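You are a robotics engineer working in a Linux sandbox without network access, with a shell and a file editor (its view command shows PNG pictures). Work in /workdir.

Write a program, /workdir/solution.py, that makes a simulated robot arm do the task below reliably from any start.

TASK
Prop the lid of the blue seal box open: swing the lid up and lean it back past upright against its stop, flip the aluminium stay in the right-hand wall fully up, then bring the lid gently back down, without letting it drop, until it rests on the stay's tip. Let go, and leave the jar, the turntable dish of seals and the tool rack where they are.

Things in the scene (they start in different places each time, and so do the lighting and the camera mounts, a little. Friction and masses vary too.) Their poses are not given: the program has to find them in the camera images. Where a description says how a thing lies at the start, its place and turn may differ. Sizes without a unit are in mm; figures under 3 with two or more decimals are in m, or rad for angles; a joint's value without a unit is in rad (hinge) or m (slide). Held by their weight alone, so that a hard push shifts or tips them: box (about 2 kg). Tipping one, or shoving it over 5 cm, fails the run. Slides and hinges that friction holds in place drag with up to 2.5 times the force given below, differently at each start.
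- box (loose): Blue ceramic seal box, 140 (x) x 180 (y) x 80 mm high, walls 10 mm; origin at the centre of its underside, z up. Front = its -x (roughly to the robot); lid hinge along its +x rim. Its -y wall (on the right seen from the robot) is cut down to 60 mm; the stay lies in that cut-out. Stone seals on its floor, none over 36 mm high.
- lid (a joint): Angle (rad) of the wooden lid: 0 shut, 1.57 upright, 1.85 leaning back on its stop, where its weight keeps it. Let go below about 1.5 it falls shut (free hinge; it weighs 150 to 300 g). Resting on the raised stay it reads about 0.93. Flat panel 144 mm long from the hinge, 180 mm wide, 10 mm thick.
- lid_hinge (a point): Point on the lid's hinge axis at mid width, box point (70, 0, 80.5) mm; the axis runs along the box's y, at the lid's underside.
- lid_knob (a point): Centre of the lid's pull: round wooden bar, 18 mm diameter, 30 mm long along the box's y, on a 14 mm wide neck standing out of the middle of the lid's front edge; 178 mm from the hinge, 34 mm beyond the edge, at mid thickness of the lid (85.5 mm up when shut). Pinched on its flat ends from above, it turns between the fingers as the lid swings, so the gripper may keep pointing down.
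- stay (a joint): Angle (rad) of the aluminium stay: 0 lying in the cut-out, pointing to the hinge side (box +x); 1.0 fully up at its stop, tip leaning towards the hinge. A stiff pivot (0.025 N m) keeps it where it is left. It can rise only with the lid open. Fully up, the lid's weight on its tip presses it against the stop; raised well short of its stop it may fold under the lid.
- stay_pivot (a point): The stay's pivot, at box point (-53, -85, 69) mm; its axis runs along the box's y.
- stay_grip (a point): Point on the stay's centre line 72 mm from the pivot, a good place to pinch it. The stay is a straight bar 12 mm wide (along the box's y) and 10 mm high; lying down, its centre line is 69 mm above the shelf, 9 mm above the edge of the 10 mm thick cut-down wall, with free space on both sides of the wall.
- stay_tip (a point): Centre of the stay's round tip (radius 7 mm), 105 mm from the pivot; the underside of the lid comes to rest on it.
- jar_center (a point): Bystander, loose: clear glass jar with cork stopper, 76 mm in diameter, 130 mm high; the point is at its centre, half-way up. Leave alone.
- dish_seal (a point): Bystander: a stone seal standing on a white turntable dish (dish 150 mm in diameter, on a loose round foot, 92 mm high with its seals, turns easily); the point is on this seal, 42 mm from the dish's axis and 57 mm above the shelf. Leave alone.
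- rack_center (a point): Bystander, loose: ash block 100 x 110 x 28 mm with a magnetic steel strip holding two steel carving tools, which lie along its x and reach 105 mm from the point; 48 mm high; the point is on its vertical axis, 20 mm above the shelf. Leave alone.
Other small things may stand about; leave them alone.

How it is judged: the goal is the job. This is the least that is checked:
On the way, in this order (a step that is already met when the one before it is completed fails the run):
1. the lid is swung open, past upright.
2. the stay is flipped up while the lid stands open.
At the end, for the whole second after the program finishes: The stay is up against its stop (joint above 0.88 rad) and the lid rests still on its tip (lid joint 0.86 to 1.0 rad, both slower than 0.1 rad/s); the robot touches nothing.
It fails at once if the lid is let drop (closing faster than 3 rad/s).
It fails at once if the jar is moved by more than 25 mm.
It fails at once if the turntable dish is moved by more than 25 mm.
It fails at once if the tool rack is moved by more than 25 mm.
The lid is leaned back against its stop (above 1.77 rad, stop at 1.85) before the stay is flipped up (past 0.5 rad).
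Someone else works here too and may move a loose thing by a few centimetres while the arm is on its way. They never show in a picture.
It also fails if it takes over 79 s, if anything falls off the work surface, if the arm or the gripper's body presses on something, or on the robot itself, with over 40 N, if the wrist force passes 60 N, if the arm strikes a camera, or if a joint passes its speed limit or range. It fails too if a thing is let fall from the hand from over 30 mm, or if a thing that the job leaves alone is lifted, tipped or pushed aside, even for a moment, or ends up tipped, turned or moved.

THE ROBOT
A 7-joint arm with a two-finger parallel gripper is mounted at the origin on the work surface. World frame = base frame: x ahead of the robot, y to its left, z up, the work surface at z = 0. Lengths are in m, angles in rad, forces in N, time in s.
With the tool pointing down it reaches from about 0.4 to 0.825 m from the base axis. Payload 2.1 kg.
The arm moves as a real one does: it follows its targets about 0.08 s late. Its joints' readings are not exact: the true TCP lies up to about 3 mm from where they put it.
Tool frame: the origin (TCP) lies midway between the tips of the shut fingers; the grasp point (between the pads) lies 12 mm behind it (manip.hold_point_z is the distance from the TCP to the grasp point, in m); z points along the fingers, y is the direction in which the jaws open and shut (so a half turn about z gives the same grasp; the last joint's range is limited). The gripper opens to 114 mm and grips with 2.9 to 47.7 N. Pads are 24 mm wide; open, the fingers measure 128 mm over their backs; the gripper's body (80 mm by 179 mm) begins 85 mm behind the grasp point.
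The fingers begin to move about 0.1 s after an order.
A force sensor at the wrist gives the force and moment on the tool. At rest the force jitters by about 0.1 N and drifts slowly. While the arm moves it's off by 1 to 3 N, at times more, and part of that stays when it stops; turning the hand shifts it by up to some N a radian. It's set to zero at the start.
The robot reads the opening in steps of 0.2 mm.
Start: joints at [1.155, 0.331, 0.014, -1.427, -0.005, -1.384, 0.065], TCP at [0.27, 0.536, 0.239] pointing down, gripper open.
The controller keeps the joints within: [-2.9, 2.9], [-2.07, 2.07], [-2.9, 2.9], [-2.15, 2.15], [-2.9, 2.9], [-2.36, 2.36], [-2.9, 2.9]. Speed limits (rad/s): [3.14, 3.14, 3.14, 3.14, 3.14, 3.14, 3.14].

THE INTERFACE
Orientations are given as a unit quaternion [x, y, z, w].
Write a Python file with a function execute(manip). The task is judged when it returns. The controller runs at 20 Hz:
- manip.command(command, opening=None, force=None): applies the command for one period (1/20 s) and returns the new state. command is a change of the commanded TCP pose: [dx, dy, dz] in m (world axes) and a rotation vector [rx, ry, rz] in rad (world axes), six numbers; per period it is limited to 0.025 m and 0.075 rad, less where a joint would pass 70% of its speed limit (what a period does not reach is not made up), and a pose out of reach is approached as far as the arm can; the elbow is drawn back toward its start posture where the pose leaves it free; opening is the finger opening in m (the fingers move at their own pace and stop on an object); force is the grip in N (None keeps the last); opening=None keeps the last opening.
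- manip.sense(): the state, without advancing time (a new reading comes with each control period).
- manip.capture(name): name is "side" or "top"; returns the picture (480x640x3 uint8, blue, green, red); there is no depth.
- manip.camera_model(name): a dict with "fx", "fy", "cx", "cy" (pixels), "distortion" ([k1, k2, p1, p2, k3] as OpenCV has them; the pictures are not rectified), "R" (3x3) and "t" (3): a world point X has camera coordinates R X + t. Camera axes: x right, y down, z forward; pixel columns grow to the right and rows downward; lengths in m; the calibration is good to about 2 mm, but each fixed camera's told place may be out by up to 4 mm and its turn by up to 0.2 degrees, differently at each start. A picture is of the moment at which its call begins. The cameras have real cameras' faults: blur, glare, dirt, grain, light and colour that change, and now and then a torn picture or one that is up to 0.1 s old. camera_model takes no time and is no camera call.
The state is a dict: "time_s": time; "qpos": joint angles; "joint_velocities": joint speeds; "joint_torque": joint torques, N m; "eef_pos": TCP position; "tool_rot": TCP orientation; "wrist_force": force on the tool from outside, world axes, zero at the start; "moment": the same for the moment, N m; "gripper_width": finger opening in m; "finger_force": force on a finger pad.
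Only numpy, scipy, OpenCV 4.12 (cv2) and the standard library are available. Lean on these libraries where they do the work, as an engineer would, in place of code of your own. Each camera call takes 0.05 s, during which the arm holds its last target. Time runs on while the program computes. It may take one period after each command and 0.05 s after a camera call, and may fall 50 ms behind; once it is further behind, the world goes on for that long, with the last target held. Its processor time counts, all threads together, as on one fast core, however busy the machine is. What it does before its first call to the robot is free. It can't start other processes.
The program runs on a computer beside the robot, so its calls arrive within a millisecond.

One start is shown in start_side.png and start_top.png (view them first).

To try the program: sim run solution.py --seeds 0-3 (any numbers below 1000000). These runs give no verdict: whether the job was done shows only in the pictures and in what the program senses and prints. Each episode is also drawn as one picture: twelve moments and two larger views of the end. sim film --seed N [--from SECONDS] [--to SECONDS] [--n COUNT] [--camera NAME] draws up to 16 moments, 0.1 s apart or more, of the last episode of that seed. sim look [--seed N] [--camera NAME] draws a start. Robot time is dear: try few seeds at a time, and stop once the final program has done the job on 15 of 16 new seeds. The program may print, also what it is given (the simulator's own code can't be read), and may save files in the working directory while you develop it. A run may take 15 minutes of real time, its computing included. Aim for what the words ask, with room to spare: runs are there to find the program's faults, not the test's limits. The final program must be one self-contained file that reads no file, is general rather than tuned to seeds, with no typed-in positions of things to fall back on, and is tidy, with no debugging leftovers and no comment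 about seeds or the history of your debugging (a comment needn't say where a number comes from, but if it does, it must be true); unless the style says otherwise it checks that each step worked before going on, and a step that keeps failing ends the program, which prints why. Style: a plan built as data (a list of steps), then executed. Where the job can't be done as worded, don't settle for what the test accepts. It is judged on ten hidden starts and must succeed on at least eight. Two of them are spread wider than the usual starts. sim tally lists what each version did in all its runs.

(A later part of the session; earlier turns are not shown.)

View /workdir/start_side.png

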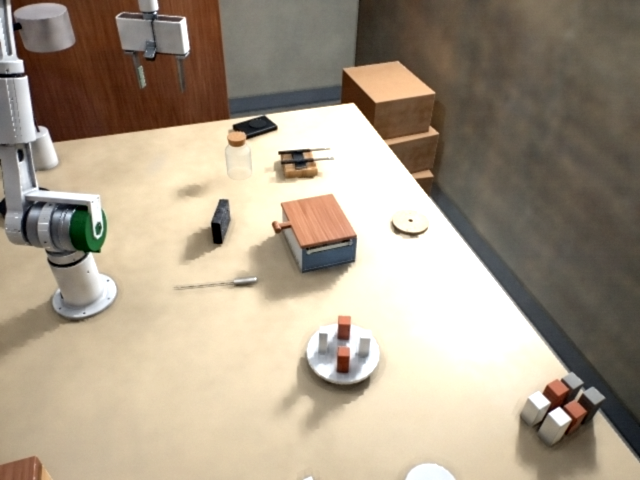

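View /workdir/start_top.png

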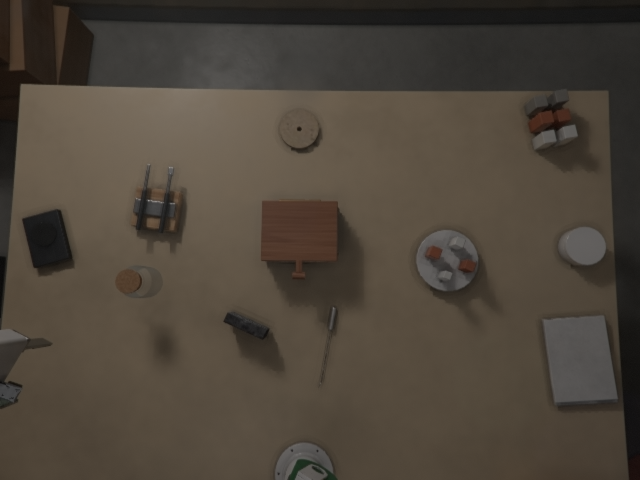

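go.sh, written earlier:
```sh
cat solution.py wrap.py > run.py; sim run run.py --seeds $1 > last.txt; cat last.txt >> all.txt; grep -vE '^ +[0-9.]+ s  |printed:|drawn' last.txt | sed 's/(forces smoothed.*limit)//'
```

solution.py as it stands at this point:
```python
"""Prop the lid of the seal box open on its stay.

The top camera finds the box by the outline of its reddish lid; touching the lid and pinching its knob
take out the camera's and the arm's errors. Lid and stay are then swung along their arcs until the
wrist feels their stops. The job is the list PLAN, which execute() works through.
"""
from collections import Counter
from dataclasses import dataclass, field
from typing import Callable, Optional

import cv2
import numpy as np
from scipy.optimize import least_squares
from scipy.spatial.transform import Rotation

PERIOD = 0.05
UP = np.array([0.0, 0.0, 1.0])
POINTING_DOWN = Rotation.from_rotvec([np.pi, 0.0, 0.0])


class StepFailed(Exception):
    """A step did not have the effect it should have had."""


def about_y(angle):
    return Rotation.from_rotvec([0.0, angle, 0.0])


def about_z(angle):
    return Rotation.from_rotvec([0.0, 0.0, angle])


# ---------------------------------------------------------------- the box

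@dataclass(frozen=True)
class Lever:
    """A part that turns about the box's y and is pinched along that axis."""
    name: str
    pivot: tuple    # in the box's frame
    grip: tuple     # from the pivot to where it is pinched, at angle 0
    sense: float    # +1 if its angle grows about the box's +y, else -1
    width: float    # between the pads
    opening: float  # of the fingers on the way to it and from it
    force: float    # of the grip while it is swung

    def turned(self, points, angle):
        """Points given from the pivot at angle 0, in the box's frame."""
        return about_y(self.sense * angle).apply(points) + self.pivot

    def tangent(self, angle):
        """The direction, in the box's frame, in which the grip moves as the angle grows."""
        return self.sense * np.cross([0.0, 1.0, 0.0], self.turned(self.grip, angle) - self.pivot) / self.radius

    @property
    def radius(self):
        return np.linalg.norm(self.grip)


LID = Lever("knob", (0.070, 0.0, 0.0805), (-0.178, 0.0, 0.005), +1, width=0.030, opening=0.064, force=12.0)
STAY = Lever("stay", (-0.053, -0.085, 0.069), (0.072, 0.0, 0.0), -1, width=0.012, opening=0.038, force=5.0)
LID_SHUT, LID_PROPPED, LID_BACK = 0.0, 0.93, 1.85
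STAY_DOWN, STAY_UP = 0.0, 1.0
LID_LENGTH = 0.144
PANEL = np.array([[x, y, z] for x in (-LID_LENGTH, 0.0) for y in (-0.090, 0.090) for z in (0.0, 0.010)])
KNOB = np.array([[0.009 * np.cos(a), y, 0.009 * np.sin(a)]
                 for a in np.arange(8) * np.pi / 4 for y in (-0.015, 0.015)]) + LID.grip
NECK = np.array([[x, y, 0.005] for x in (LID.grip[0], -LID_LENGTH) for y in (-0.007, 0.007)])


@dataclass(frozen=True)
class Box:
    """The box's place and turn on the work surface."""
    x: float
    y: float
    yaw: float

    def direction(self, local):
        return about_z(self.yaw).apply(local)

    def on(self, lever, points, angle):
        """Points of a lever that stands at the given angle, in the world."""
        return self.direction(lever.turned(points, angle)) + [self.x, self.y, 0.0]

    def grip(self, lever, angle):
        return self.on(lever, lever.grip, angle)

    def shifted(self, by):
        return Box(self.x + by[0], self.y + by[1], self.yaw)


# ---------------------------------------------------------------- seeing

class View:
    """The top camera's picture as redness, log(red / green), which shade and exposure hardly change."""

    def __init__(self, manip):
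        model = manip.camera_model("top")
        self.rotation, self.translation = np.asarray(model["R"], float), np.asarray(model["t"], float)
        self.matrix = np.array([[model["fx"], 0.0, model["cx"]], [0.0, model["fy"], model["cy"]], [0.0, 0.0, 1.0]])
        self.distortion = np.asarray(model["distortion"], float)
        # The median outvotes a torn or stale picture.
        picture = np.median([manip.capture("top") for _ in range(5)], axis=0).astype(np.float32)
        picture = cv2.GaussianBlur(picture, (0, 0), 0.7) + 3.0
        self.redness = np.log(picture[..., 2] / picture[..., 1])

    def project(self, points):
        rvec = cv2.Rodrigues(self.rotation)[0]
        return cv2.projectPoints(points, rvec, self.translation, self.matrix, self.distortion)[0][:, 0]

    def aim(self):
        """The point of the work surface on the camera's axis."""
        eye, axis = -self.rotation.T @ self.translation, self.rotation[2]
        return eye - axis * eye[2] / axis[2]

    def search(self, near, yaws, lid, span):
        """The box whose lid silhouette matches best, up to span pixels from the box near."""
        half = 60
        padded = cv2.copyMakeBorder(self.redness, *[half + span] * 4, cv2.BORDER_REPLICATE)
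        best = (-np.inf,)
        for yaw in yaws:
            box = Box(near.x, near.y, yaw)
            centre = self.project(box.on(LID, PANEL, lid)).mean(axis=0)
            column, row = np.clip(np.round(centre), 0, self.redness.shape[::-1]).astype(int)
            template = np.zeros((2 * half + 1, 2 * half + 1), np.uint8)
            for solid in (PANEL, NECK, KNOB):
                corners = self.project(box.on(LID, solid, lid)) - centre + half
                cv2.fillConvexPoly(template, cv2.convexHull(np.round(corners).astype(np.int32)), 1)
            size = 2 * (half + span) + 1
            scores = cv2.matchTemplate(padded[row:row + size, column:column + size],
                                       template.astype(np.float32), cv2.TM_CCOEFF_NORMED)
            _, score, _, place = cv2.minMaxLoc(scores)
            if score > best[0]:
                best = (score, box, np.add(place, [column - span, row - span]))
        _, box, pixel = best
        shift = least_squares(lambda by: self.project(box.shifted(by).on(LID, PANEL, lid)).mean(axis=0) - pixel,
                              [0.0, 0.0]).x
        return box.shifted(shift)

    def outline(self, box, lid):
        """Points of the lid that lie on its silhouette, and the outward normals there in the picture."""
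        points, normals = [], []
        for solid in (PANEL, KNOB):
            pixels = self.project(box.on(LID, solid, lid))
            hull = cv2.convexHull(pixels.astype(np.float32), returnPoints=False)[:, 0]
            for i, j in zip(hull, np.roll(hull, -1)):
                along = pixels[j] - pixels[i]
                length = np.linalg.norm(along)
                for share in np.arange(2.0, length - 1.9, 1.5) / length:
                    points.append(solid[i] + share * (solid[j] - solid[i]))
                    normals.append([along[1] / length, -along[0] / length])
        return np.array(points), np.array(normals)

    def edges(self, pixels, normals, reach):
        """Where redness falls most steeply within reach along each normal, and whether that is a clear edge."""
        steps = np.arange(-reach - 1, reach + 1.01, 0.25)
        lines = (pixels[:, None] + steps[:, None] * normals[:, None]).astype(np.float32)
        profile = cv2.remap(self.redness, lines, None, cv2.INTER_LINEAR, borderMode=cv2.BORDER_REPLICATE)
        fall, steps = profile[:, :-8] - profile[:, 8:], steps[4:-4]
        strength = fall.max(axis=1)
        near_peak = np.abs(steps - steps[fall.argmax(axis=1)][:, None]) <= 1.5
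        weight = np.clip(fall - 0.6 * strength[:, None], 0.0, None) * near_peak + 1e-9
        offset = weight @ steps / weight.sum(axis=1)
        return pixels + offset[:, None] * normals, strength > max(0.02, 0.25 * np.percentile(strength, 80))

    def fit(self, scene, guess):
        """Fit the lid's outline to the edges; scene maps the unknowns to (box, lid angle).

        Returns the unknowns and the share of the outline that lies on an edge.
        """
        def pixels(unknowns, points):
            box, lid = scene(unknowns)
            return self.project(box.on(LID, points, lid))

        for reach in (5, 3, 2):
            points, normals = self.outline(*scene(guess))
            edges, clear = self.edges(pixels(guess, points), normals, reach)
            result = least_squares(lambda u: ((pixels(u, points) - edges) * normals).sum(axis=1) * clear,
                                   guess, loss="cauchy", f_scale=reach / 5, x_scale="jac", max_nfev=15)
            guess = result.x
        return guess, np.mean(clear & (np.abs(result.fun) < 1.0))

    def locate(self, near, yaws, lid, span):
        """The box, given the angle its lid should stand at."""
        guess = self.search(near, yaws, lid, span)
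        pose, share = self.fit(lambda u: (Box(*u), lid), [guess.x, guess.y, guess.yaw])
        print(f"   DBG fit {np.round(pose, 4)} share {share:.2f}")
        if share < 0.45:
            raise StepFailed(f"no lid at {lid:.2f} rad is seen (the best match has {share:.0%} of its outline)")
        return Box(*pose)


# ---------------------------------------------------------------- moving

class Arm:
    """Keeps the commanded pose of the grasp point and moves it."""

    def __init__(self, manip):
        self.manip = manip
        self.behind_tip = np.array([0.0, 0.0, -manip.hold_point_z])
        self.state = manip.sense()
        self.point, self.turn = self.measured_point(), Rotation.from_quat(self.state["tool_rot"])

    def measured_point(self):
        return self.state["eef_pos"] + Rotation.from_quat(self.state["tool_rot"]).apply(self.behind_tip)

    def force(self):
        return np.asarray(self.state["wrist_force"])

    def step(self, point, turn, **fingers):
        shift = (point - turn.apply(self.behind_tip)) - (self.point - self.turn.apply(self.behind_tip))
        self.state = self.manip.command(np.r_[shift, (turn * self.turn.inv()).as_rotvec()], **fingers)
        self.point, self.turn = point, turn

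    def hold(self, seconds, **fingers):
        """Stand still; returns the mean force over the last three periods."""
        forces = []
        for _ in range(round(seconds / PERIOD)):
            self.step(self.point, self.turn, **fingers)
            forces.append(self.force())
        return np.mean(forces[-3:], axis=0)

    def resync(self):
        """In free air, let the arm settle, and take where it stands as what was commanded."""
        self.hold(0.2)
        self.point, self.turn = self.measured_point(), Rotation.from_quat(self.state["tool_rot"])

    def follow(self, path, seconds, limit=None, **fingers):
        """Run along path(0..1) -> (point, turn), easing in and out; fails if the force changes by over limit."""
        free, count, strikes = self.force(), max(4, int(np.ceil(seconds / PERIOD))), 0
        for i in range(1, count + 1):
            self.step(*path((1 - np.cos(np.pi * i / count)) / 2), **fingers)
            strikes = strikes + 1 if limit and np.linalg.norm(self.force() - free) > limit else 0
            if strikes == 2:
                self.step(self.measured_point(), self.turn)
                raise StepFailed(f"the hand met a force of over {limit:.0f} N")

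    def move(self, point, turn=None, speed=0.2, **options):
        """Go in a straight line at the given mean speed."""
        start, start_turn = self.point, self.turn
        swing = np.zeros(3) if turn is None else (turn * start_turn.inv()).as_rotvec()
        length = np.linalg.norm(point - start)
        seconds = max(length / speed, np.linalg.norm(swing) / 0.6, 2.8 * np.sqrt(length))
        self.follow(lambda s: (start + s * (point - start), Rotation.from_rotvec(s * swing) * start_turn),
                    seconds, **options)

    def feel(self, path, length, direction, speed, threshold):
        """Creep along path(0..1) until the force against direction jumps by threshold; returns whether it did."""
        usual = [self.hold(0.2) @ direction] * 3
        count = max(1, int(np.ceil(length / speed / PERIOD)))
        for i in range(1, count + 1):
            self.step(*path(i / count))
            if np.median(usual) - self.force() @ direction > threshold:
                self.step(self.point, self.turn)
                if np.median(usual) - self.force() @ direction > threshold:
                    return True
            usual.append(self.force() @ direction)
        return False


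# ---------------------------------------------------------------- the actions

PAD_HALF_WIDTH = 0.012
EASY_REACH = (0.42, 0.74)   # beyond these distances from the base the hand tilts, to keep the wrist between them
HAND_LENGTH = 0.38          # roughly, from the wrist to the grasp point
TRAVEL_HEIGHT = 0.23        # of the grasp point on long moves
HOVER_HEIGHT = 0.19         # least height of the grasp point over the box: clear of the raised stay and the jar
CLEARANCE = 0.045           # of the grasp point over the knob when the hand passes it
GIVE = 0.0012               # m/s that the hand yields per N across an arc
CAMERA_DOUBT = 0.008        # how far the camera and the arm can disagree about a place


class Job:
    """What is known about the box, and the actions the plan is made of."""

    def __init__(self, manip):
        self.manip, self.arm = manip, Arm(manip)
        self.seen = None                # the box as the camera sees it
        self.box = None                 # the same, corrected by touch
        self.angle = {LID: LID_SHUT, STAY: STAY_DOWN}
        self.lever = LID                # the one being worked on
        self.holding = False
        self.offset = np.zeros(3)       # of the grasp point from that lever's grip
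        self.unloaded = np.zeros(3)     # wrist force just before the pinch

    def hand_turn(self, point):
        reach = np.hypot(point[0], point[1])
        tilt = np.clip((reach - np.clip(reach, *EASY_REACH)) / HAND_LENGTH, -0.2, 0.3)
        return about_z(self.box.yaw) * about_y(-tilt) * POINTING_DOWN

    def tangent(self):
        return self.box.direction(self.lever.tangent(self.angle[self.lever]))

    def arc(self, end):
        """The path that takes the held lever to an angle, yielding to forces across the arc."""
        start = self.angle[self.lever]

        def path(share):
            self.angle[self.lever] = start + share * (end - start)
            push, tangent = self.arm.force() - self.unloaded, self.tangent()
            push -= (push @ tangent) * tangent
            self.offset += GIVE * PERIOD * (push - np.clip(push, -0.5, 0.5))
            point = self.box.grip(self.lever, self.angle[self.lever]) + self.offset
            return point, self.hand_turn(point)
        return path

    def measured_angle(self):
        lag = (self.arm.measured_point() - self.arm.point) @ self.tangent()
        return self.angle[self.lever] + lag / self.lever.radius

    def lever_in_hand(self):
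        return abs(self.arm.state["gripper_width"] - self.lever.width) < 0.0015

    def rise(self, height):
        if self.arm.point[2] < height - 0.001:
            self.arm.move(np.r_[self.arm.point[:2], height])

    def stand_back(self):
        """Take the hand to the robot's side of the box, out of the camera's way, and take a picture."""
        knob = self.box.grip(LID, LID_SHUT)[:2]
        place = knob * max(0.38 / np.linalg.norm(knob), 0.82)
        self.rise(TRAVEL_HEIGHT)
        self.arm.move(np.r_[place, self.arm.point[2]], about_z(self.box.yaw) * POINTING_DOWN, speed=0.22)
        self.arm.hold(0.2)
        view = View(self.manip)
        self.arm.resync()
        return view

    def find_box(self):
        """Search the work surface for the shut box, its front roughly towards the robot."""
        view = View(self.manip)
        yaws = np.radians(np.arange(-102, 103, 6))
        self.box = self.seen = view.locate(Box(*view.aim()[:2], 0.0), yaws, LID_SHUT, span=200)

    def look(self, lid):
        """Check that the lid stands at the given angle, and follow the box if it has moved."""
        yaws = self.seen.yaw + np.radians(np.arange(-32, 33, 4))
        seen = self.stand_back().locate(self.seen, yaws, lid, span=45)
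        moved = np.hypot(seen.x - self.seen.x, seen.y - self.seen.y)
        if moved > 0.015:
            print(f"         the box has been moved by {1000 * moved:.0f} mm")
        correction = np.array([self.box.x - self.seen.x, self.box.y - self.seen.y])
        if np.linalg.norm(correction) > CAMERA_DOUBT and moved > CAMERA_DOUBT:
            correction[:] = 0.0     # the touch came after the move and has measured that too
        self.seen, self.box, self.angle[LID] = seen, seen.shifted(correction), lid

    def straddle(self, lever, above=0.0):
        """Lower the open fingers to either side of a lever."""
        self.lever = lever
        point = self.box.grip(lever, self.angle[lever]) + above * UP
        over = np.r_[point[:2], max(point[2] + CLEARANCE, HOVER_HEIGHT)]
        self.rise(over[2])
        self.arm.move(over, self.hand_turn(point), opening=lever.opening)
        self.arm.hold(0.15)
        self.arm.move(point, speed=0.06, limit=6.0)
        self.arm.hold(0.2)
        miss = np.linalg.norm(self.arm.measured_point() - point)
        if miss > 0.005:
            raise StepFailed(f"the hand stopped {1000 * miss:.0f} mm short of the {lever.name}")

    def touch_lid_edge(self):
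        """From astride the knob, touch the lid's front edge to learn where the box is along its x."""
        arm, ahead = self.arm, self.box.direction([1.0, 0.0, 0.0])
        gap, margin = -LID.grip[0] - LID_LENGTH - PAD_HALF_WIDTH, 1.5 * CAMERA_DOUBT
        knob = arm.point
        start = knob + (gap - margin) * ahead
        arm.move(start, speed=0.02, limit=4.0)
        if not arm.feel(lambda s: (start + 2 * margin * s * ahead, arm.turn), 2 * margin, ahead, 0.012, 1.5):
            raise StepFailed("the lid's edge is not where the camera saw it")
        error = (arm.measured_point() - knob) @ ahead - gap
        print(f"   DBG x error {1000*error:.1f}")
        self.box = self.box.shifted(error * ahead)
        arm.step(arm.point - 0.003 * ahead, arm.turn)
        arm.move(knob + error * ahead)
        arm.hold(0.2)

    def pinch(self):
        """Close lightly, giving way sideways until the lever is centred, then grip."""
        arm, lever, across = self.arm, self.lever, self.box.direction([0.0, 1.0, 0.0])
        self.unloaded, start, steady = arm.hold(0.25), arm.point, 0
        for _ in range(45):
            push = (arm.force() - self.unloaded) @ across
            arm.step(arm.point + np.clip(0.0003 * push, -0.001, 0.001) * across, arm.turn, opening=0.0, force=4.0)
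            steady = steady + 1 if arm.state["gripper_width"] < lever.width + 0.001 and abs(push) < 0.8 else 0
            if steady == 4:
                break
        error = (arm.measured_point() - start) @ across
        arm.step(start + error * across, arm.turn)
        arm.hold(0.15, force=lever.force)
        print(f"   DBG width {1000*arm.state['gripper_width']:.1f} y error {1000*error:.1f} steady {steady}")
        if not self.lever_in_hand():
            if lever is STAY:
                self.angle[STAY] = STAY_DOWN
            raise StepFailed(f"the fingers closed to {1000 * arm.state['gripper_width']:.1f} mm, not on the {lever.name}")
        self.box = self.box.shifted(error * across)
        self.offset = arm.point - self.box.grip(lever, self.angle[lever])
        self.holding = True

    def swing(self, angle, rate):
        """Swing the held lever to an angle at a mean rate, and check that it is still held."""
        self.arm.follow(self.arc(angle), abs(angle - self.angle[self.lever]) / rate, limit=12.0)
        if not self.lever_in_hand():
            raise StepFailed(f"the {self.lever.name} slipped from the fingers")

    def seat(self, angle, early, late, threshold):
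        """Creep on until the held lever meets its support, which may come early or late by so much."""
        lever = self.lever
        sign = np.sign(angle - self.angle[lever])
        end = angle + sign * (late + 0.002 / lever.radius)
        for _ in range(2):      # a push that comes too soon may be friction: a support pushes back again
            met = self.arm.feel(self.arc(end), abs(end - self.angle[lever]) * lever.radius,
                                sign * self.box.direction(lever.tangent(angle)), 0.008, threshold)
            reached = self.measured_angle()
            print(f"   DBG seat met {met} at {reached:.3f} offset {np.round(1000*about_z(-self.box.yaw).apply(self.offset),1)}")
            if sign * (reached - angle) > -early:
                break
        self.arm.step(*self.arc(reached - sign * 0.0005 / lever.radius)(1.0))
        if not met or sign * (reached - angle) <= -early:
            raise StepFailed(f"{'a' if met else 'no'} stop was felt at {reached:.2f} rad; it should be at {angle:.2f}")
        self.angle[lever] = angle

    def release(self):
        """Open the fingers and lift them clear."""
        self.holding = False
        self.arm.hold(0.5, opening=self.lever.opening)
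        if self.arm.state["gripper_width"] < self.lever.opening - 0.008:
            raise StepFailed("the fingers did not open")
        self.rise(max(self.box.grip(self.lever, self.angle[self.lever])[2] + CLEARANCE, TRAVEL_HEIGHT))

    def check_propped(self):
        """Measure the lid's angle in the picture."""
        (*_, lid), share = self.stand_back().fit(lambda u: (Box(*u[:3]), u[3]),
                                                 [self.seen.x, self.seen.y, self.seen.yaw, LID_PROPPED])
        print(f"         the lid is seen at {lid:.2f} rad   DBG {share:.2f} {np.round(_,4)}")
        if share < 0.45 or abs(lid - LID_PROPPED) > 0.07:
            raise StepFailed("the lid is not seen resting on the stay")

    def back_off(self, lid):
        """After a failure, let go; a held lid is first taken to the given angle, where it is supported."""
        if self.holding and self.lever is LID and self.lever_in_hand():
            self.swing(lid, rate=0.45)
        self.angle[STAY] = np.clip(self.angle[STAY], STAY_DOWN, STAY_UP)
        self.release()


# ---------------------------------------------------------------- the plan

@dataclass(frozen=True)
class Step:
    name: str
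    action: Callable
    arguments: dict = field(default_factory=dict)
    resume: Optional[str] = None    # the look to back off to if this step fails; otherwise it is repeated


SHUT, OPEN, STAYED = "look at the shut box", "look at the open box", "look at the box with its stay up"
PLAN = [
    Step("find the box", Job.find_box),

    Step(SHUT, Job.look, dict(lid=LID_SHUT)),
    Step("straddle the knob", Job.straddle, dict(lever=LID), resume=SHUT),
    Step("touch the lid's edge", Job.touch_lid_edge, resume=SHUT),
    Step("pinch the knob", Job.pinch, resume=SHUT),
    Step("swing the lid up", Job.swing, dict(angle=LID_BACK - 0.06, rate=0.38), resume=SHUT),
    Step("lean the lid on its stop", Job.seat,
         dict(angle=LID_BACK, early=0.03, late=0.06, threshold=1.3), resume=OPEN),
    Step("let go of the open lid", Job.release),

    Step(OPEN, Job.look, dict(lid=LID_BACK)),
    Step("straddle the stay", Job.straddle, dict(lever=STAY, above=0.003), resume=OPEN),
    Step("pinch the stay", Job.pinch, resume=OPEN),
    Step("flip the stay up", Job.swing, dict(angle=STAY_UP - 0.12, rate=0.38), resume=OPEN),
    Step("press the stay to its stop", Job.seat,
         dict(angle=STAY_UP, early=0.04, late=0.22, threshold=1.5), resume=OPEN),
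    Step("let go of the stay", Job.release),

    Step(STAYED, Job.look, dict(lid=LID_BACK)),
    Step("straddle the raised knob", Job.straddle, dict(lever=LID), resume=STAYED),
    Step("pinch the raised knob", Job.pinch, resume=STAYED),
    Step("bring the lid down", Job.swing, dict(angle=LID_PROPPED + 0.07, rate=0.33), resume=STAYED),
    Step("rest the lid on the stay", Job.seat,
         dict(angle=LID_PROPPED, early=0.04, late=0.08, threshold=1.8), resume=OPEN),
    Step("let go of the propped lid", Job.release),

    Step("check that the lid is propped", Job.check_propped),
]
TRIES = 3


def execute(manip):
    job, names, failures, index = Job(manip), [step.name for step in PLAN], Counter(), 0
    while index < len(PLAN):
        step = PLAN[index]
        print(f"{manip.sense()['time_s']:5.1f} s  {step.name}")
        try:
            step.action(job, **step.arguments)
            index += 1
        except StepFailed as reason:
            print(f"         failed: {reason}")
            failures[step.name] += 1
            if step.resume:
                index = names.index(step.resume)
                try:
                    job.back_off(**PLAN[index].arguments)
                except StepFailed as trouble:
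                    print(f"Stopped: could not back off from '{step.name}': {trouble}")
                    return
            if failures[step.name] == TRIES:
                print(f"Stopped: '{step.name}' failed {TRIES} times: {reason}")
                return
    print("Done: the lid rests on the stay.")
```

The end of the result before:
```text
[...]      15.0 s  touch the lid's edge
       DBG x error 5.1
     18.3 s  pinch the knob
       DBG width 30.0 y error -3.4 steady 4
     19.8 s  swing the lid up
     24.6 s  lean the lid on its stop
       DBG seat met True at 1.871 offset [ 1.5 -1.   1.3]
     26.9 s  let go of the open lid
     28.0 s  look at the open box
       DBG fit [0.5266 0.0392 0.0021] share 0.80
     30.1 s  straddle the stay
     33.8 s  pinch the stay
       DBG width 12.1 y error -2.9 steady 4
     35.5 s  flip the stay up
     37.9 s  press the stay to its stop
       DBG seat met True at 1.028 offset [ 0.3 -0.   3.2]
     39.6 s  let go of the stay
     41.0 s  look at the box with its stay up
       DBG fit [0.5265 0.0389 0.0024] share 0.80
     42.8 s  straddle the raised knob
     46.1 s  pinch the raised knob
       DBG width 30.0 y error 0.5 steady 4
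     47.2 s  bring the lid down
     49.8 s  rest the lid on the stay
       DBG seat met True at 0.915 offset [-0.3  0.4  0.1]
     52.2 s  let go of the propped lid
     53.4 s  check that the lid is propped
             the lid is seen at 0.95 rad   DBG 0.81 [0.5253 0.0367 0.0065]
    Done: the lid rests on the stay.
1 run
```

```bash
cd /workdir; (cat solution.py; echo "EASY_REACH=(0.47,0.57)"; cat wrap.py) > run.py; sim run run.py --seeds 16 | tee -a all.txt| grep -vE '^ +[0-9.]+ s  '
cat > st.py <<'E'
import pickle,glob,sys,numpy as np,cv2
from solution import *
fs=sorted(glob.glob('logs/r*'))[-int(sys.argv[1]):];tiles=[]
for f in fs:
    L=pickle.load(open(f,'rb'))['log'];I=[i for i,s in enumerate(L) if abs(s['gripper_width']-.012)<.001][-55:]
    x=Rotation.from_quat(L[I[0]]['tool_rot']).apply([1,0,0]);t=about_z(np.arctan2(x[1],x[0])).apply(STAY.tangent(1.0))
    F=np.array([-L[i]['wrist_force']@t for i in I]);P=np.array([L[i]['eef_pos']@t for i in I]);P=(P-P[-1])*1e3
    im=np.full((260,400,3),255,'u1')
    for k in range(0,8):cv2.line(im,(0,250-k*35),(400,250-k*35),(220,220,220))
    cv2.polylines(im,[np.c_[np.arange(len(I))*7+5,250-F*35].astype('i4')],0,(0,0,255),2)
    cv2.polylines(im,[np.c_[np.arange(len(I))*7+5,20-P*10].astype('i4')],0,(255,0,0),2);cv2.rectangle(im,(0,0),(399,259),0);tiles.append(im)
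while len(tiles)%4: tiles.append(tiles[0]*0)
cv2.imwrite('pics/z.png',np.vstack([np.hstack(tiles[i:i+4]) for i in range(0,len(tiles),4)]))
E
python3 st.py 10
```

View /workdir/pics/z.png

```text
seed 16: ran (48.13 s, 0.17 s of it while the program computed)
  peaks (forces smoothed over 0.04 s; joint_speed as a share of its limit): {'wrist_N': 5.72, 'joint_speed': 0.19}
  printed:
       DBG fit [0.5316 0.0277 0.024 ] share 0.95
       DBG fit [0.5315 0.0278 0.0236] share 0.95
       DBG x error 7.2
       DBG width 30.0 y error 2.0 steady 4
       DBG seat met True at 1.868 offset [1.6 3.1 3.2]
       DBG fit [0.5318 0.0257 0.0345] share 0.59
       DBG width 12.1 y error 3.0 steady 4
       DBG seat met True at 1.056 offset [0.2 0.1 3.2]
       DBG fit [0.5311 0.0295 0.0287] share 0.62
       DBG width 30.0 y error -2.7 steady 4
       DBG seat met True at 0.912 offset [-0.7 -0.6  0.7]
             the lid is seen at 0.94 rad   DBG 0.86 [0.5306 0.0269 0.0325]
    Done: the lid rests on the stay.
seed 16 drawn, picture: /workdir/pics/film_45_16.png
1 run
```

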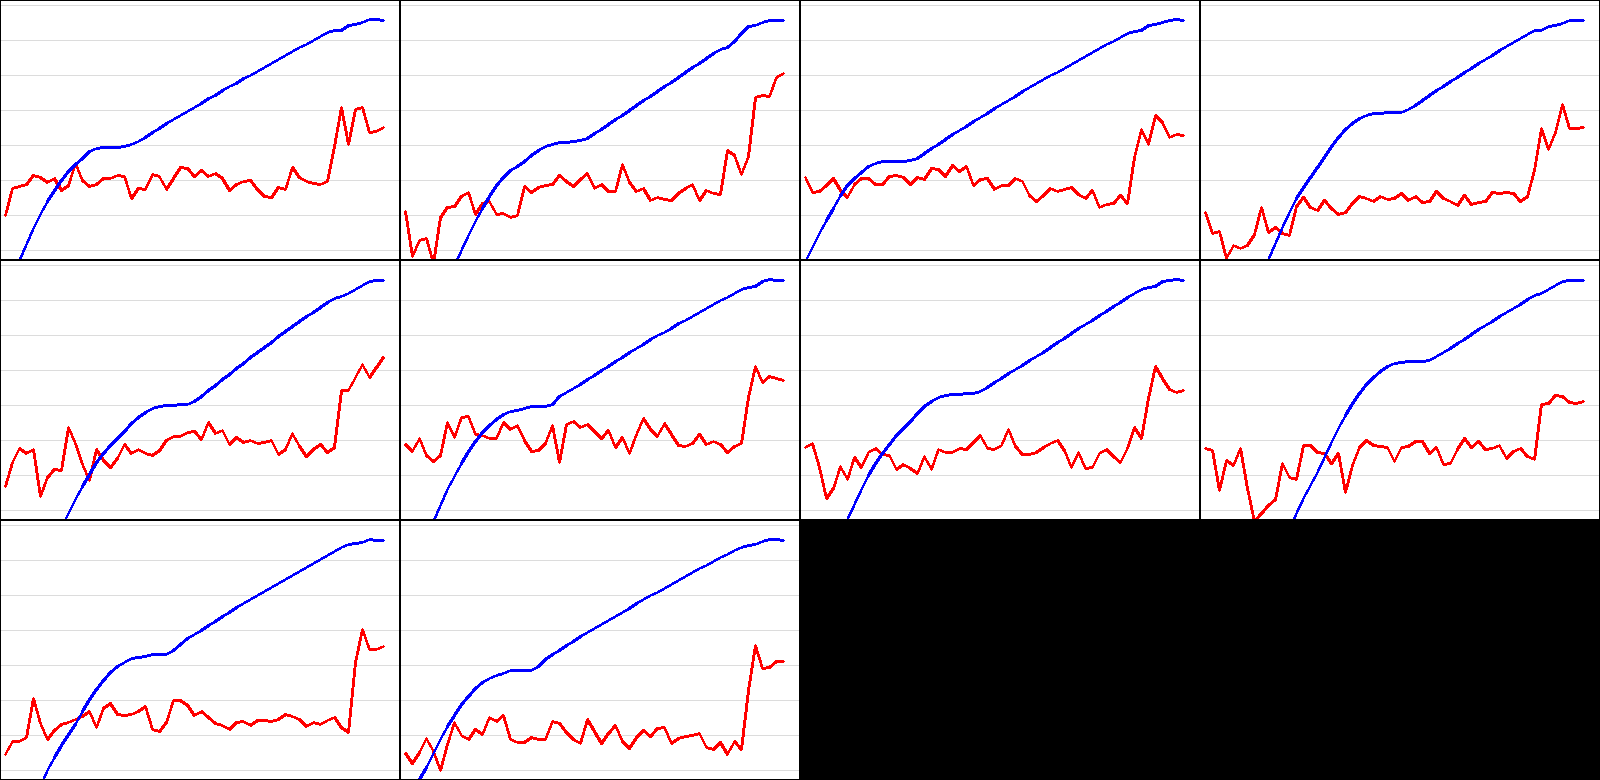

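```bash
cd /workdir; python3 - <<'E'
import re
s=open('solution.py').read()
def rep(a,b):
    global s
    assert s.count(a)==1,a
    s=s.replace(a,b)
rep('   DBG {share:.2f} {np.round(_,4)}','')
s=''.join(l for l in s.splitlines(True) if 'DBG' not in l)
rep('opening=0.038, force=5.0','opening=0.040, force=6.0')
rep('late=0.22, threshold=1.5','late=0.22, threshold=1.4')
rep('CAMERA_DOUBT = 0.008','CAMERA_DOUBT = 0.010')
rep('1.5 * CAMERA_DOUBT','1.4 * CAMERA_DOUBT')
rep('''        self.angle[lever] = angle

''','''        print(f"         its support was felt at {reached:.2f} rad")
        self.angle[lever] = angle

''')
rep('''        (*_, lid), share = self.stand_back().fit(lambda u: (Box(*u[:3]), u[3]),
                                                 [self.seen.x, self.seen.y, self.seen.yaw, LID_PROPPED])
''','''        guess = [self.seen.x, self.seen.y, self.seen.yaw, LID_PROPPED]
        unknowns, share = self.stand_back().fit(lambda u: (Box(*u[:3]), u[3]), guess)
        lid = unknowns[3]
''')
rep('''                self.angle[STAY] = STAY_DOWN
            raise StepFailed(f"the fingers closed to {1000 * arm.state['gripper_width']:.1f} mm, not on the {lever.name}")
''','''                self.angle[STAY] = STAY_DOWN    # a stay that is not found raised has folded
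            width = 1000 * arm.state["gripper_width"]
            raise StepFailed(f"the fingers closed to {width:.1f} mm, not on the {lever.name}")
''')
open('solution.py','w').write(s)
import pickle,glob,numpy as np
from scipy.spatial.transform import Rotation as Ro
S=[s for f in glob.glob('logs/r*') for s in pickle.load(open(f,'rb'))['log'][::5]]
Q=np.array([s['qpos'] for s in S]);X=np.array([s['eef_pos'] for s in S]);R=Ro.identity(len(Q));ch=[]
for i,ax in enumerate('zyzyzyz'): R=R*Ro.from_euler(ax,(1,1,1,-1,1,-1,1)[i]*Q[:,i]);ch.append(R)
A=np.stack([np.tile([0,0,1.],(len(Q),1))]+[ch[i].apply([0,0,1]) for i in(1,3,5)]+[ch[i].apply([0,1,0]) for i in (1,3,5)],-1).reshape(-1,7)
p=np.linalg.lstsq(A,X.ravel(),rcond=None)[0];print(p,np.abs(A@p-X.ravel()).max(),Q.min(0),Q.max(0))
E
cat > skip.py <<'E'

_n=[0]
def _skip(a):
    def f(job,**k):
        if _n[0]<5: _n[0]+=1; return
        a(job,**k)
    return f
import dataclasses as _d
for _i in range(9,14): PLAN[_i]=_d.replace(PLAN[_i],action=_skip(PLAN[_i].action))
E
cat solution.py skip.py wrap.py > run.py; sim run run.py --seeds 8 | tee -a all.txt
```

```text
[ 0.21364  0.47503  0.45152  0.34017  0.06644 -0.06732 -0.03606] 1.5543122344752192e-15 [-0.32873854 -0.15094165 -0.52694402 -2.05853603 -0.10077516 -1.64130352
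 -0.22315497] [ 1.15668134  0.6577648   0.11877851 -0.83549979  0.09217578 -0.92791571
  1.0040314 ]
seed 8: ran (64.56 s, 0.31 s of it while the program computed)
  peaks (forces smoothed over 0.04 s; joint_speed as a share of its limit): {'wrist_N': 7.07, 'joint_speed': 0.24}
  printed:
      0.0 s  find the box
      0.5 s  look at the shut box
      3.3 s  straddle the knob
      6.2 s  touch the lid's edge
      9.4 s  pinch the knob
     11.4 s  swing the lid up
     16.1 s  lean the lid on its stop
             its support was felt at 1.87 rad
     18.3 s  let go of the open lid
     19.4 s  look at the open box
     21.6 s  straddle the stay
     21.6 s  pinch the stay
     21.6 s  flip the stay up
     21.6 s  press the stay to its stop
     21.6 s  let go of the stay
     21.6 s  look at the box with its stay up
     22.4 s  straddle the raised knob
     25.0 s  pinch the raised knob
     26.4 s  bring the lid down
     29.0 s  rest the lid on the stay
             failed: no stop was felt at 0.85 rad; it should be at 0.93
     36.2 s  look at the open box
     38.3 s  straddle the stay
     42.0 s  pinch the stay
     43.2 s  flip the stay up
     45.5 s  press the stay to its stop
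             its support was felt at 1.07 rad
     47.6 s  let go of the stay
     49.0 s  look at the box with its stay up
     50.8 s  straddle the raised knob
     54.1 s  pinch the raised knob
     55.4 s  bring the lid down
     58.0 s  rest the lid on the stay
             its support was felt at 0.91 rad
     60.4 s  let go of the propped lid
     61.5 s  check that the lid is propped
             the lid is seen at 0.95 rad
    Done: the lid rests on the stay.
seed 8 drawn, picture: /workdir/pics/film_46_8.png
1 run
```

```bash
cd /workdir; sed -i 's/^HAND_LENGTH = 0.38 /HAND_LENGTH = 0.33 /' solution.py; sim run solution.py --seeds 1000-1007 > f1.txt; grep -vE '^ +[0-9.]+ s  |printed:' f1.txt | sed 's/(forces smoothed.*limit)//'
```

```text
seed 1000: ran (46.15 s, 0.15 s of it while the program computed)
  peaks : {'wrist_N': 4.92, 'joint_speed': 0.23}
             its support was felt at 1.87 rad
             its support was felt at 1.04 rad
             its support was felt at 0.91 rad
             the lid is seen at 0.95 rad
    Done: the lid rests on the stay.
seed 1001: ran (48.98 s, 0.18 s of it while the program computed)
  peaks : {'wrist_N': 5.59, 'joint_speed': 0.23}
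             its support was felt at 1.87 rad
             its support was felt at 1.08 rad
             its support was felt at 0.91 rad
             the lid is seen at 0.94 rad
    Done: the lid rests on the stay.
seed 1002: ran (46.71 s, 0.31 s of it while the program computed)
  peaks : {'wrist_N': 5.05, 'joint_speed': 0.24}
             its support was felt at 1.87 rad
             its support was felt at 1.04 rad
             its support was felt at 0.92 rad
             the lid is seen at 0.94 rad
    Done: the lid rests on the stay.
seed 1003: ran (49.61 s, 0.26 s of it while the program computed)
  peaks : {'wrist_N': 5.75, 'joint_speed': 0.26}
             its support was felt at 1.87 rad
             its support was felt at 1.04 rad
             its support was felt at 0.91 rad
             the lid is seen at 0.94 rad
    Done: the lid rests on the stay.
seed 1004: ran (47.81 s, 0.31 s of it while the program computed)
  peaks : {'wrist_N': 7.14, 'joint_speed': 0.23}
             its support was felt at 1.87 rad
             its support was felt at 1.03 rad
             its support was felt at 0.91 rad
             the lid is seen at 0.95 rad
    Done: the lid rests on the stay.
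seed 1005: ran (46.6 s, 0.25 s of it while the program computed)
  peaks : {'wrist_N': 5.95, 'joint_speed': 0.27}
             its support was felt at 1.87 rad
             its support was felt at 1.05 rad
             its support was felt at 0.92 rad
             the lid is seen at 0.95 rad
    Done: the lid rests on the stay.
seed 1006: ran (47.13 s, 0.23 s of it while the program computed)
  peaks : {'wrist_N': 5.71, 'joint_speed': 0.27}
             its support was felt at 1.86 rad
             its support was felt at 1.04 rad
             its support was felt at 0.91 rad
             the lid is seen at 0.94 rad
    Done: the lid rests on the stay.
seed 1007: ran (48.0 s, 0.4 s of it while the program computed)
  peaks : {'wrist_N': 4.78, 'joint_speed': 0.27}
             its support was felt at 1.87 rad
             its support was felt at 1.05 rad
             its support was felt at 0.91 rad
             the lid is seen at 0.94 rad
    Done: the lid rests on the stay.
seed 1000 drawn, picture: /workdir/pics/film_54_1000.png
seed 1001 drawn, picture: /workdir/pics/film_54_1001.png
seed 1002 drawn, picture: /workdir/pics/film_54_1002.png
seed 1003 drawn, picture: /workdir/pics/film_54_1003.png
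seed 1004 drawn, picture: /workdir/pics/film_54_1004.png
seed 1005 drawn, picture: /workdir/pics/film_54_1005.png
seed 1006 drawn, picture: /workdir/pics/film_54_1006.png
seed 1007 drawn, picture: /workdir/pics/film_54_1007.png
8 run
```

```bash
cd /workdir; sim run solution.py --seeds 1008-1015 > f2.txt; grep -vE '^ +[0-9.]+ s  |printed:|drawn' f2.txt | sed 's/(forces smoothed.*limit)//'
python3 - <<'E'
import glob,cv2,numpy as np
T=[]
for s in range(1000,1016):
    im=cv2.imread(glob.glob(f'/workdir/pics/film_*_{s}.png')[0])
    a=cv2.resize(im[0:225,0:300],(600,450),interpolation=cv2.INTER_CUBIC)[90:400,170:470];b=im[675:,600:][90:400,170:470]
    t=np.hstack([a,b]);cv2.putText(t,str(s),(5,300),0,.7,(0,0,255),2);T.append(t)
for k in (0,1): cv2.imwrite(f'/workdir/pics/end{k}.png',np.vstack([np.hstack(T[8*k+i:8*k+i+2]) for i in range(0,8,2)]))
E
sim tally
```

View /workdir/pics/end0.png

View /workdir/pics/end1.png

```text
seed 1008: ran (47.53 s, 0.18 s of it while the program computed)
  peaks : {'wrist_N': 5.87, 'joint_speed': 0.27}
             its support was felt at 1.87 rad
             its support was felt at 1.01 rad
             its support was felt at 0.91 rad
             the lid is seen at 0.94 rad
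    Done: the lid rests on the stay.
seed 1009: ran (47.39 s, 0.19 s of it while the program computed)
  peaks : {'wrist_N': 5.67, 'joint_speed': 0.24}
             its support was felt at 1.87 rad
             its support was felt at 1.04 rad
             its support was felt at 0.92 rad
             the lid is seen at 0.94 rad
    Done: the lid rests on the stay.
seed 1010: ran (48.53 s, 0.18 s of it while the program computed)
  peaks : {'wrist_N': 5.6, 'joint_speed': 0.27}
             its support was felt at 1.87 rad
             its support was felt at 1.05 rad
             its support was felt at 0.91 rad
             the lid is seen at 0.95 rad
    Done: the lid rests on the stay.
seed 1011: ran (47.58 s, 0.18 s of it while the program computed)
  peaks : {'wrist_N': 5.23, 'joint_speed': 0.28}
             its support was felt at 1.87 rad
             its support was felt at 1.02 rad
             its support was felt at 0.91 rad
             the lid is seen at 0.93 rad
    Done: the lid rests on the stay.
seed 1012: ran (46.48 s, 0.18 s of it while the program computed)
  peaks : {'wrist_N': 5.48, 'joint_speed': 0.26}
             its support was felt at 1.86 rad
             its support was felt at 1.04 rad
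             its support was felt at 0.91 rad
             the lid is seen at 0.94 rad
    Done: the lid rests on the stay.
seed 1013: ran (49.08 s, 0.18 s of it while the program computed)
  peaks : {'wrist_N': 5.76, 'joint_speed': 0.28}
             its support was felt at 1.87 rad
             its support was felt at 1.05 rad
             its support was felt at 0.91 rad
             the lid is seen at 0.94 rad
    Done: the lid rests on the stay.
seed 1014: ran (47.92 s, 0.17 s of it while the program computed)
  peaks : {'wrist_N': 6.02, 'joint_speed': 0.23}
             its support was felt at 1.87 rad
             its support was felt at 1.07 rad
             its support was felt at 0.91 rad
             the lid is seen at 0.93 rad
    Done: the lid rests on the stay.
seed 1015: ran (47.64 s, 0.19 s of it while the program computed)
  peaks : {'wrist_N': 5.25, 'joint_speed': 0.27}
             its support was felt at 1.87 rad
             its support was felt at 1.03 rad
             its support was felt at 0.91 rad
             the lid is seen at 0.93 rad
    Done: the lid rests on the stay.
8 run
version 1, grab.py: 2 runs, on seeds 0-1; peak wrist force 0 N, highest fall 0 mm, largest shift of a thing to be left alone 0 mm
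version 2, grab.py: 28 runs, on seeds 2-29; peak wrist force 0 N, highest fall 0 mm, largest shift of a thing to be left alone 0 mm
version 3, run.py: 2 runs, on seeds 0,24; peak wrist force 3 N, highest fall 0 mm, largest shift of a thing to be left alone 0 mm
version 4, run.py: 1 runs, on seeds 0; peak wrist force 10 N, highest fall 0 mm, largest shift of a thing to be left alone 0 mm
version 5, run.py: 2 runs, on seeds 0-1; peak wrist force 7 N, highest fall 0 mm, largest shift of a thing to be left alone 0 mm
version 6, run.py: 6 runs, on seeds 2-7; peak wrist force 7 N, highest fall 0 mm, largest shift of a thing to be left alone 0 mm
version 7, run.py: 1 runs, on seeds 13; peak wrist force 16 N, highest fall 0 mm, largest shift of a thing to be left alone 0 mm
version 8, run.py: 1 runs, on seeds 14; peak wrist force 6 N, highest fall 0 mm, largest shift of a thing to be left alone 0 mm
version 9, run.py: 1 runs, on seeds 24; peak wrist force 6 N, highest fall 0 mm, largest shift of a thing to be left alone 0 mm
version 10, run.py: 1 runs, on seeds 16; peak wrist force 6 N, highest fall 0 mm, largest shift of a thing to be left alone 0 mm
version 11, run.py: 1 runs, on seeds 8; peak wrist force 7 N, highest fall 0 mm, largest shift of a thing to be left alone 0 mm
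version 12, solution.py as it stands: 16 runs, on seeds 1000-1015; peak wrist force 7 N, highest fall 0 mm, largest shift of a thing to be left alone 0 mm
```

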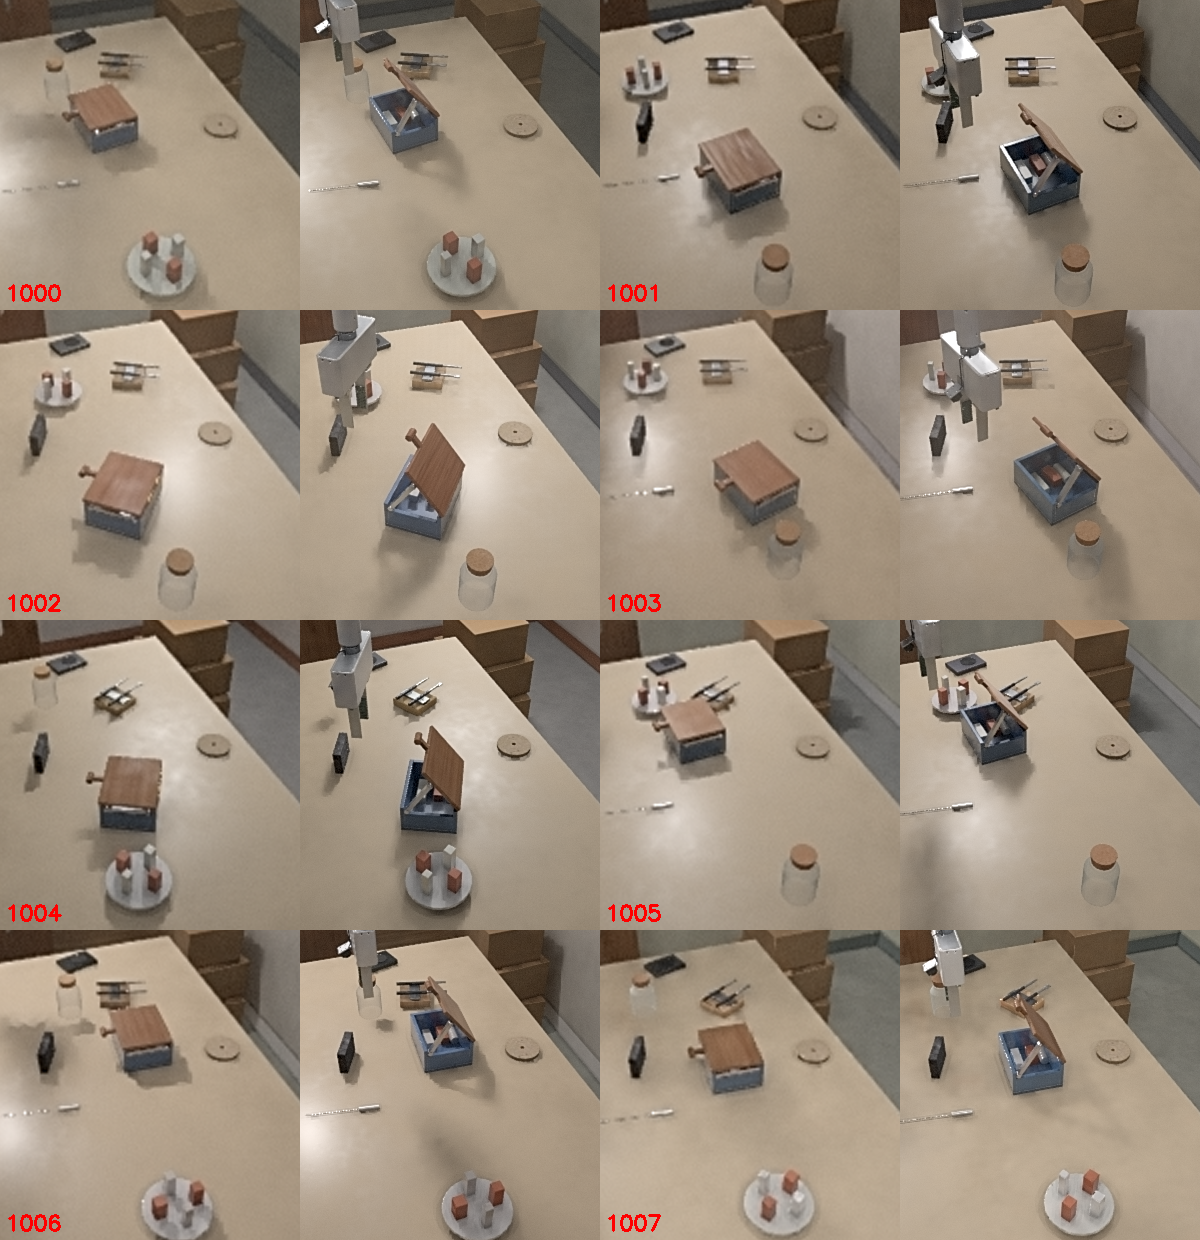

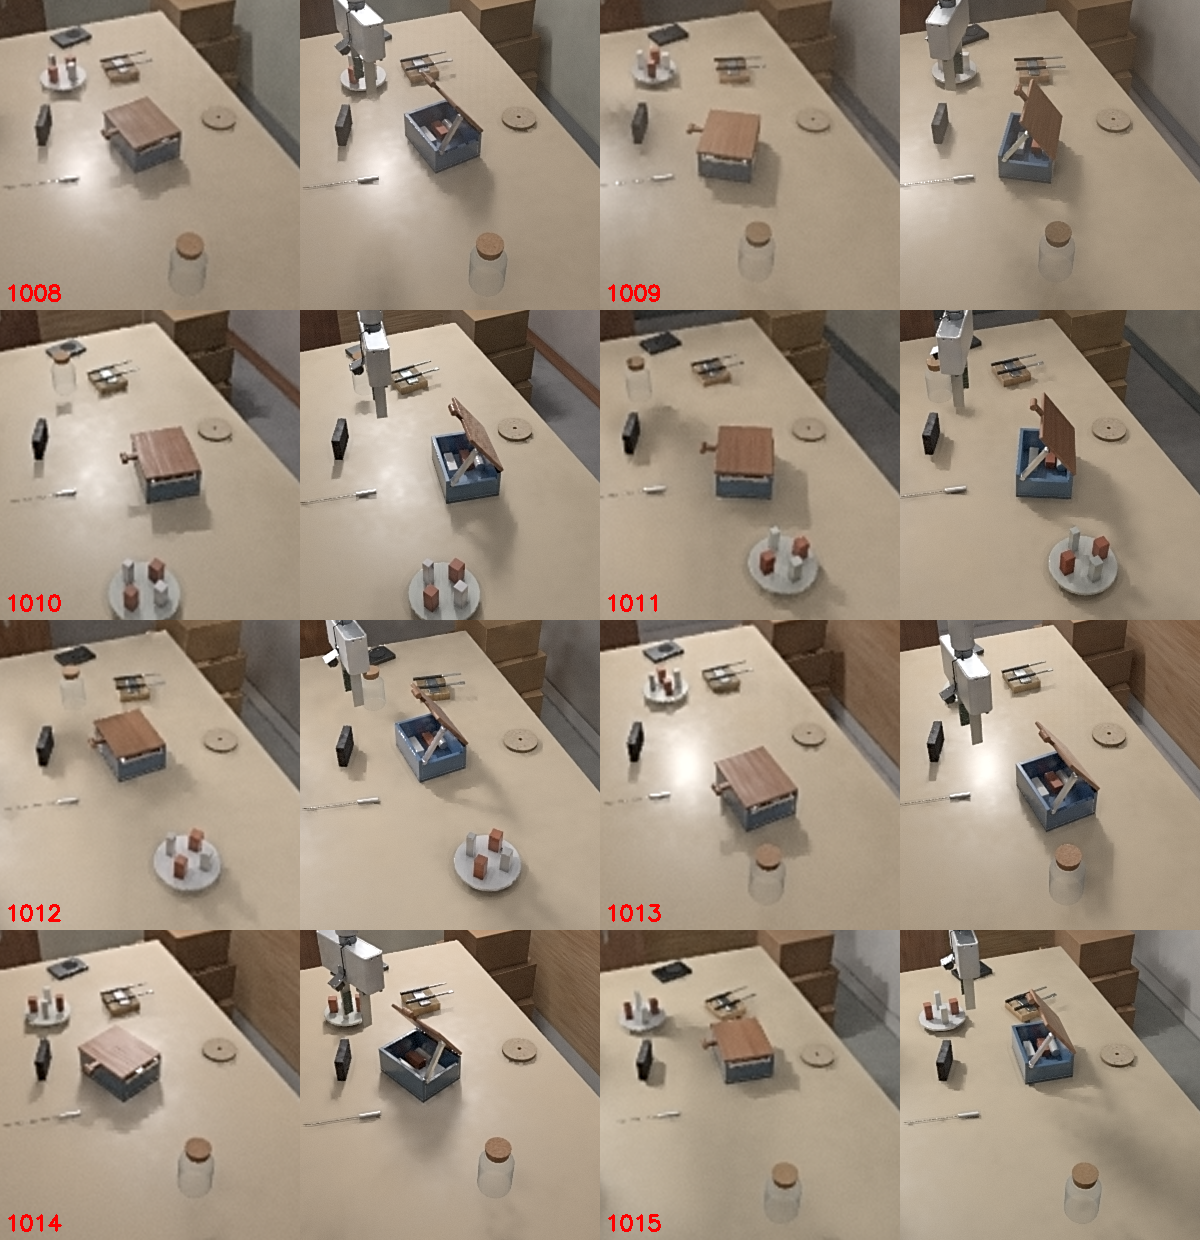

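```bash
cd /workdir; grep -nEi 'dbg|seed|open\(|pickle|import' solution.py; awk 'length>120' solution.py; wc -l solution.py; grep -c -E 'failed|moved' f1.txt f2.txt; sed -n '185,262p' solution.py; mkdir -p dev; mv cmp.py exp1.py fake.py go.sh grab.py k.py m.py ov.py pl.py run.py skip.py st.py t.py t2.py vis.py wrap.py z.py *.txt data logs dev/; rm -rf __pycache__; ls
```

```text
7:from collections import Counter
8:from dataclasses import dataclass, field
9:from typing import Callable, Optional
11:import cv2
12:import numpy as np
13:from scipy.optimize import least_squares
14:from scipy.spatial.transform import Rotation
509 solution.py
f1.txt:0
f2.txt:0
        pose, share = self.fit(lambda u: (Box(*u), lid), [guess.x, guess.y, guess.yaw])
        if share < 0.45:
            raise StepFailed(f"no lid at {lid:.2f} rad is seen (the best match has {share:.0%} of its outline)")
        return Box(*pose)


# ---------------------------------------------------------------- moving

class Arm:
    """Keeps the commanded pose of the grasp point and moves it."""

    def __init__(self, manip):
        self.manip = manip
        self.behind_tip = np.array([0.0, 0.0, -manip.hold_point_z])
        self.state = manip.sense()
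        self.point, self.turn = self.measured_point(), Rotation.from_quat(self.state["tool_rot"])

    def measured_point(self):
        return self.state["eef_pos"] + Rotation.from_quat(self.state["tool_rot"]).apply(self.behind_tip)

    def force(self):
        return np.asarray(self.state["wrist_force"])

    def step(self, point, turn, **fingers):
        shift = (point - turn.apply(self.behind_tip)) - (self.point - self.turn.apply(self.behind_tip))
        self.state = self.manip.command(np.r_[shift, (turn * self.turn.inv()).as_rotvec()], **fingers)
        self.point, self.turn = point, turn

    def hold(self, seconds, **fingers):
        """Stand still; returns the mean force over the last three periods."""
        forces = []
        for _ in range(round(seconds / PERIOD)):
            self.step(self.point, self.turn, **fingers)
            forces.append(self.force())
        return np.mean(forces[-3:], axis=0)

    def resync(self):
        """In free air, let the arm settle, and take where it stands as what was commanded."""
        self.hold(0.2)
        self.point, self.turn = self.measured_point(), Rotation.from_quat(self.state["tool_rot"])

    def follow(self, path, seconds, limit=None, **fingers):
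        """Run along path(0..1) -> (point, turn), easing in and out; fails if the force changes by over limit."""
        free, count, strikes = self.force(), max(4, int(np.ceil(seconds / PERIOD))), 0
        for i in range(1, count + 1):
            self.step(*path((1 - np.cos(np.pi * i / count)) / 2), **fingers)
            strikes = strikes + 1 if limit and np.linalg.norm(self.force() - free) > limit else 0
            if strikes == 2:
                self.step(self.measured_point(), self.turn)
                raise StepFailed(f"the hand met a force of over {limit:.0f} N")

    def move(self, point, turn=None, speed=0.2, **options):
        """Go in a straight line at the given mean speed."""
        start, start_turn = self.point, self.turn
        swing = np.zeros(3) if turn is None else (turn * start_turn.inv()).as_rotvec()
        length = np.linalg.norm(point - start)
        seconds = max(length / speed, np.linalg.norm(swing) / 0.6, 2.8 * np.sqrt(length))
        self.follow(lambda s: (start + s * (point - start), Rotation.from_rotvec(s * swing) * start_turn),
                    seconds, **options)

    def feel(self, path, length, direction, speed, threshold):
        """Creep along path(0..1) until the force against direction jumps by threshold; returns whether it did."""
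        usual = [self.hold(0.2) @ direction] * 3
        count = max(1, int(np.ceil(length / speed / PERIOD)))
        for i in range(1, count + 1):
            self.step(*path(i / count))
            if np.median(usual) - self.force() @ direction > threshold:
                self.step(self.point, self.turn)
                if np.median(usual) - self.force() @ direction > threshold:
                    return True
            usual.append(self.force() @ direction)
        return False


# ---------------------------------------------------------------- the actions

PAD_HALF_WIDTH = 0.012
EASY_REACH = (0.42, 0.74)   # beyond these distances from the base the hand tilts, to keep the wrist between them
dev
pics
solution.py
start_side.png
start_top.png
```

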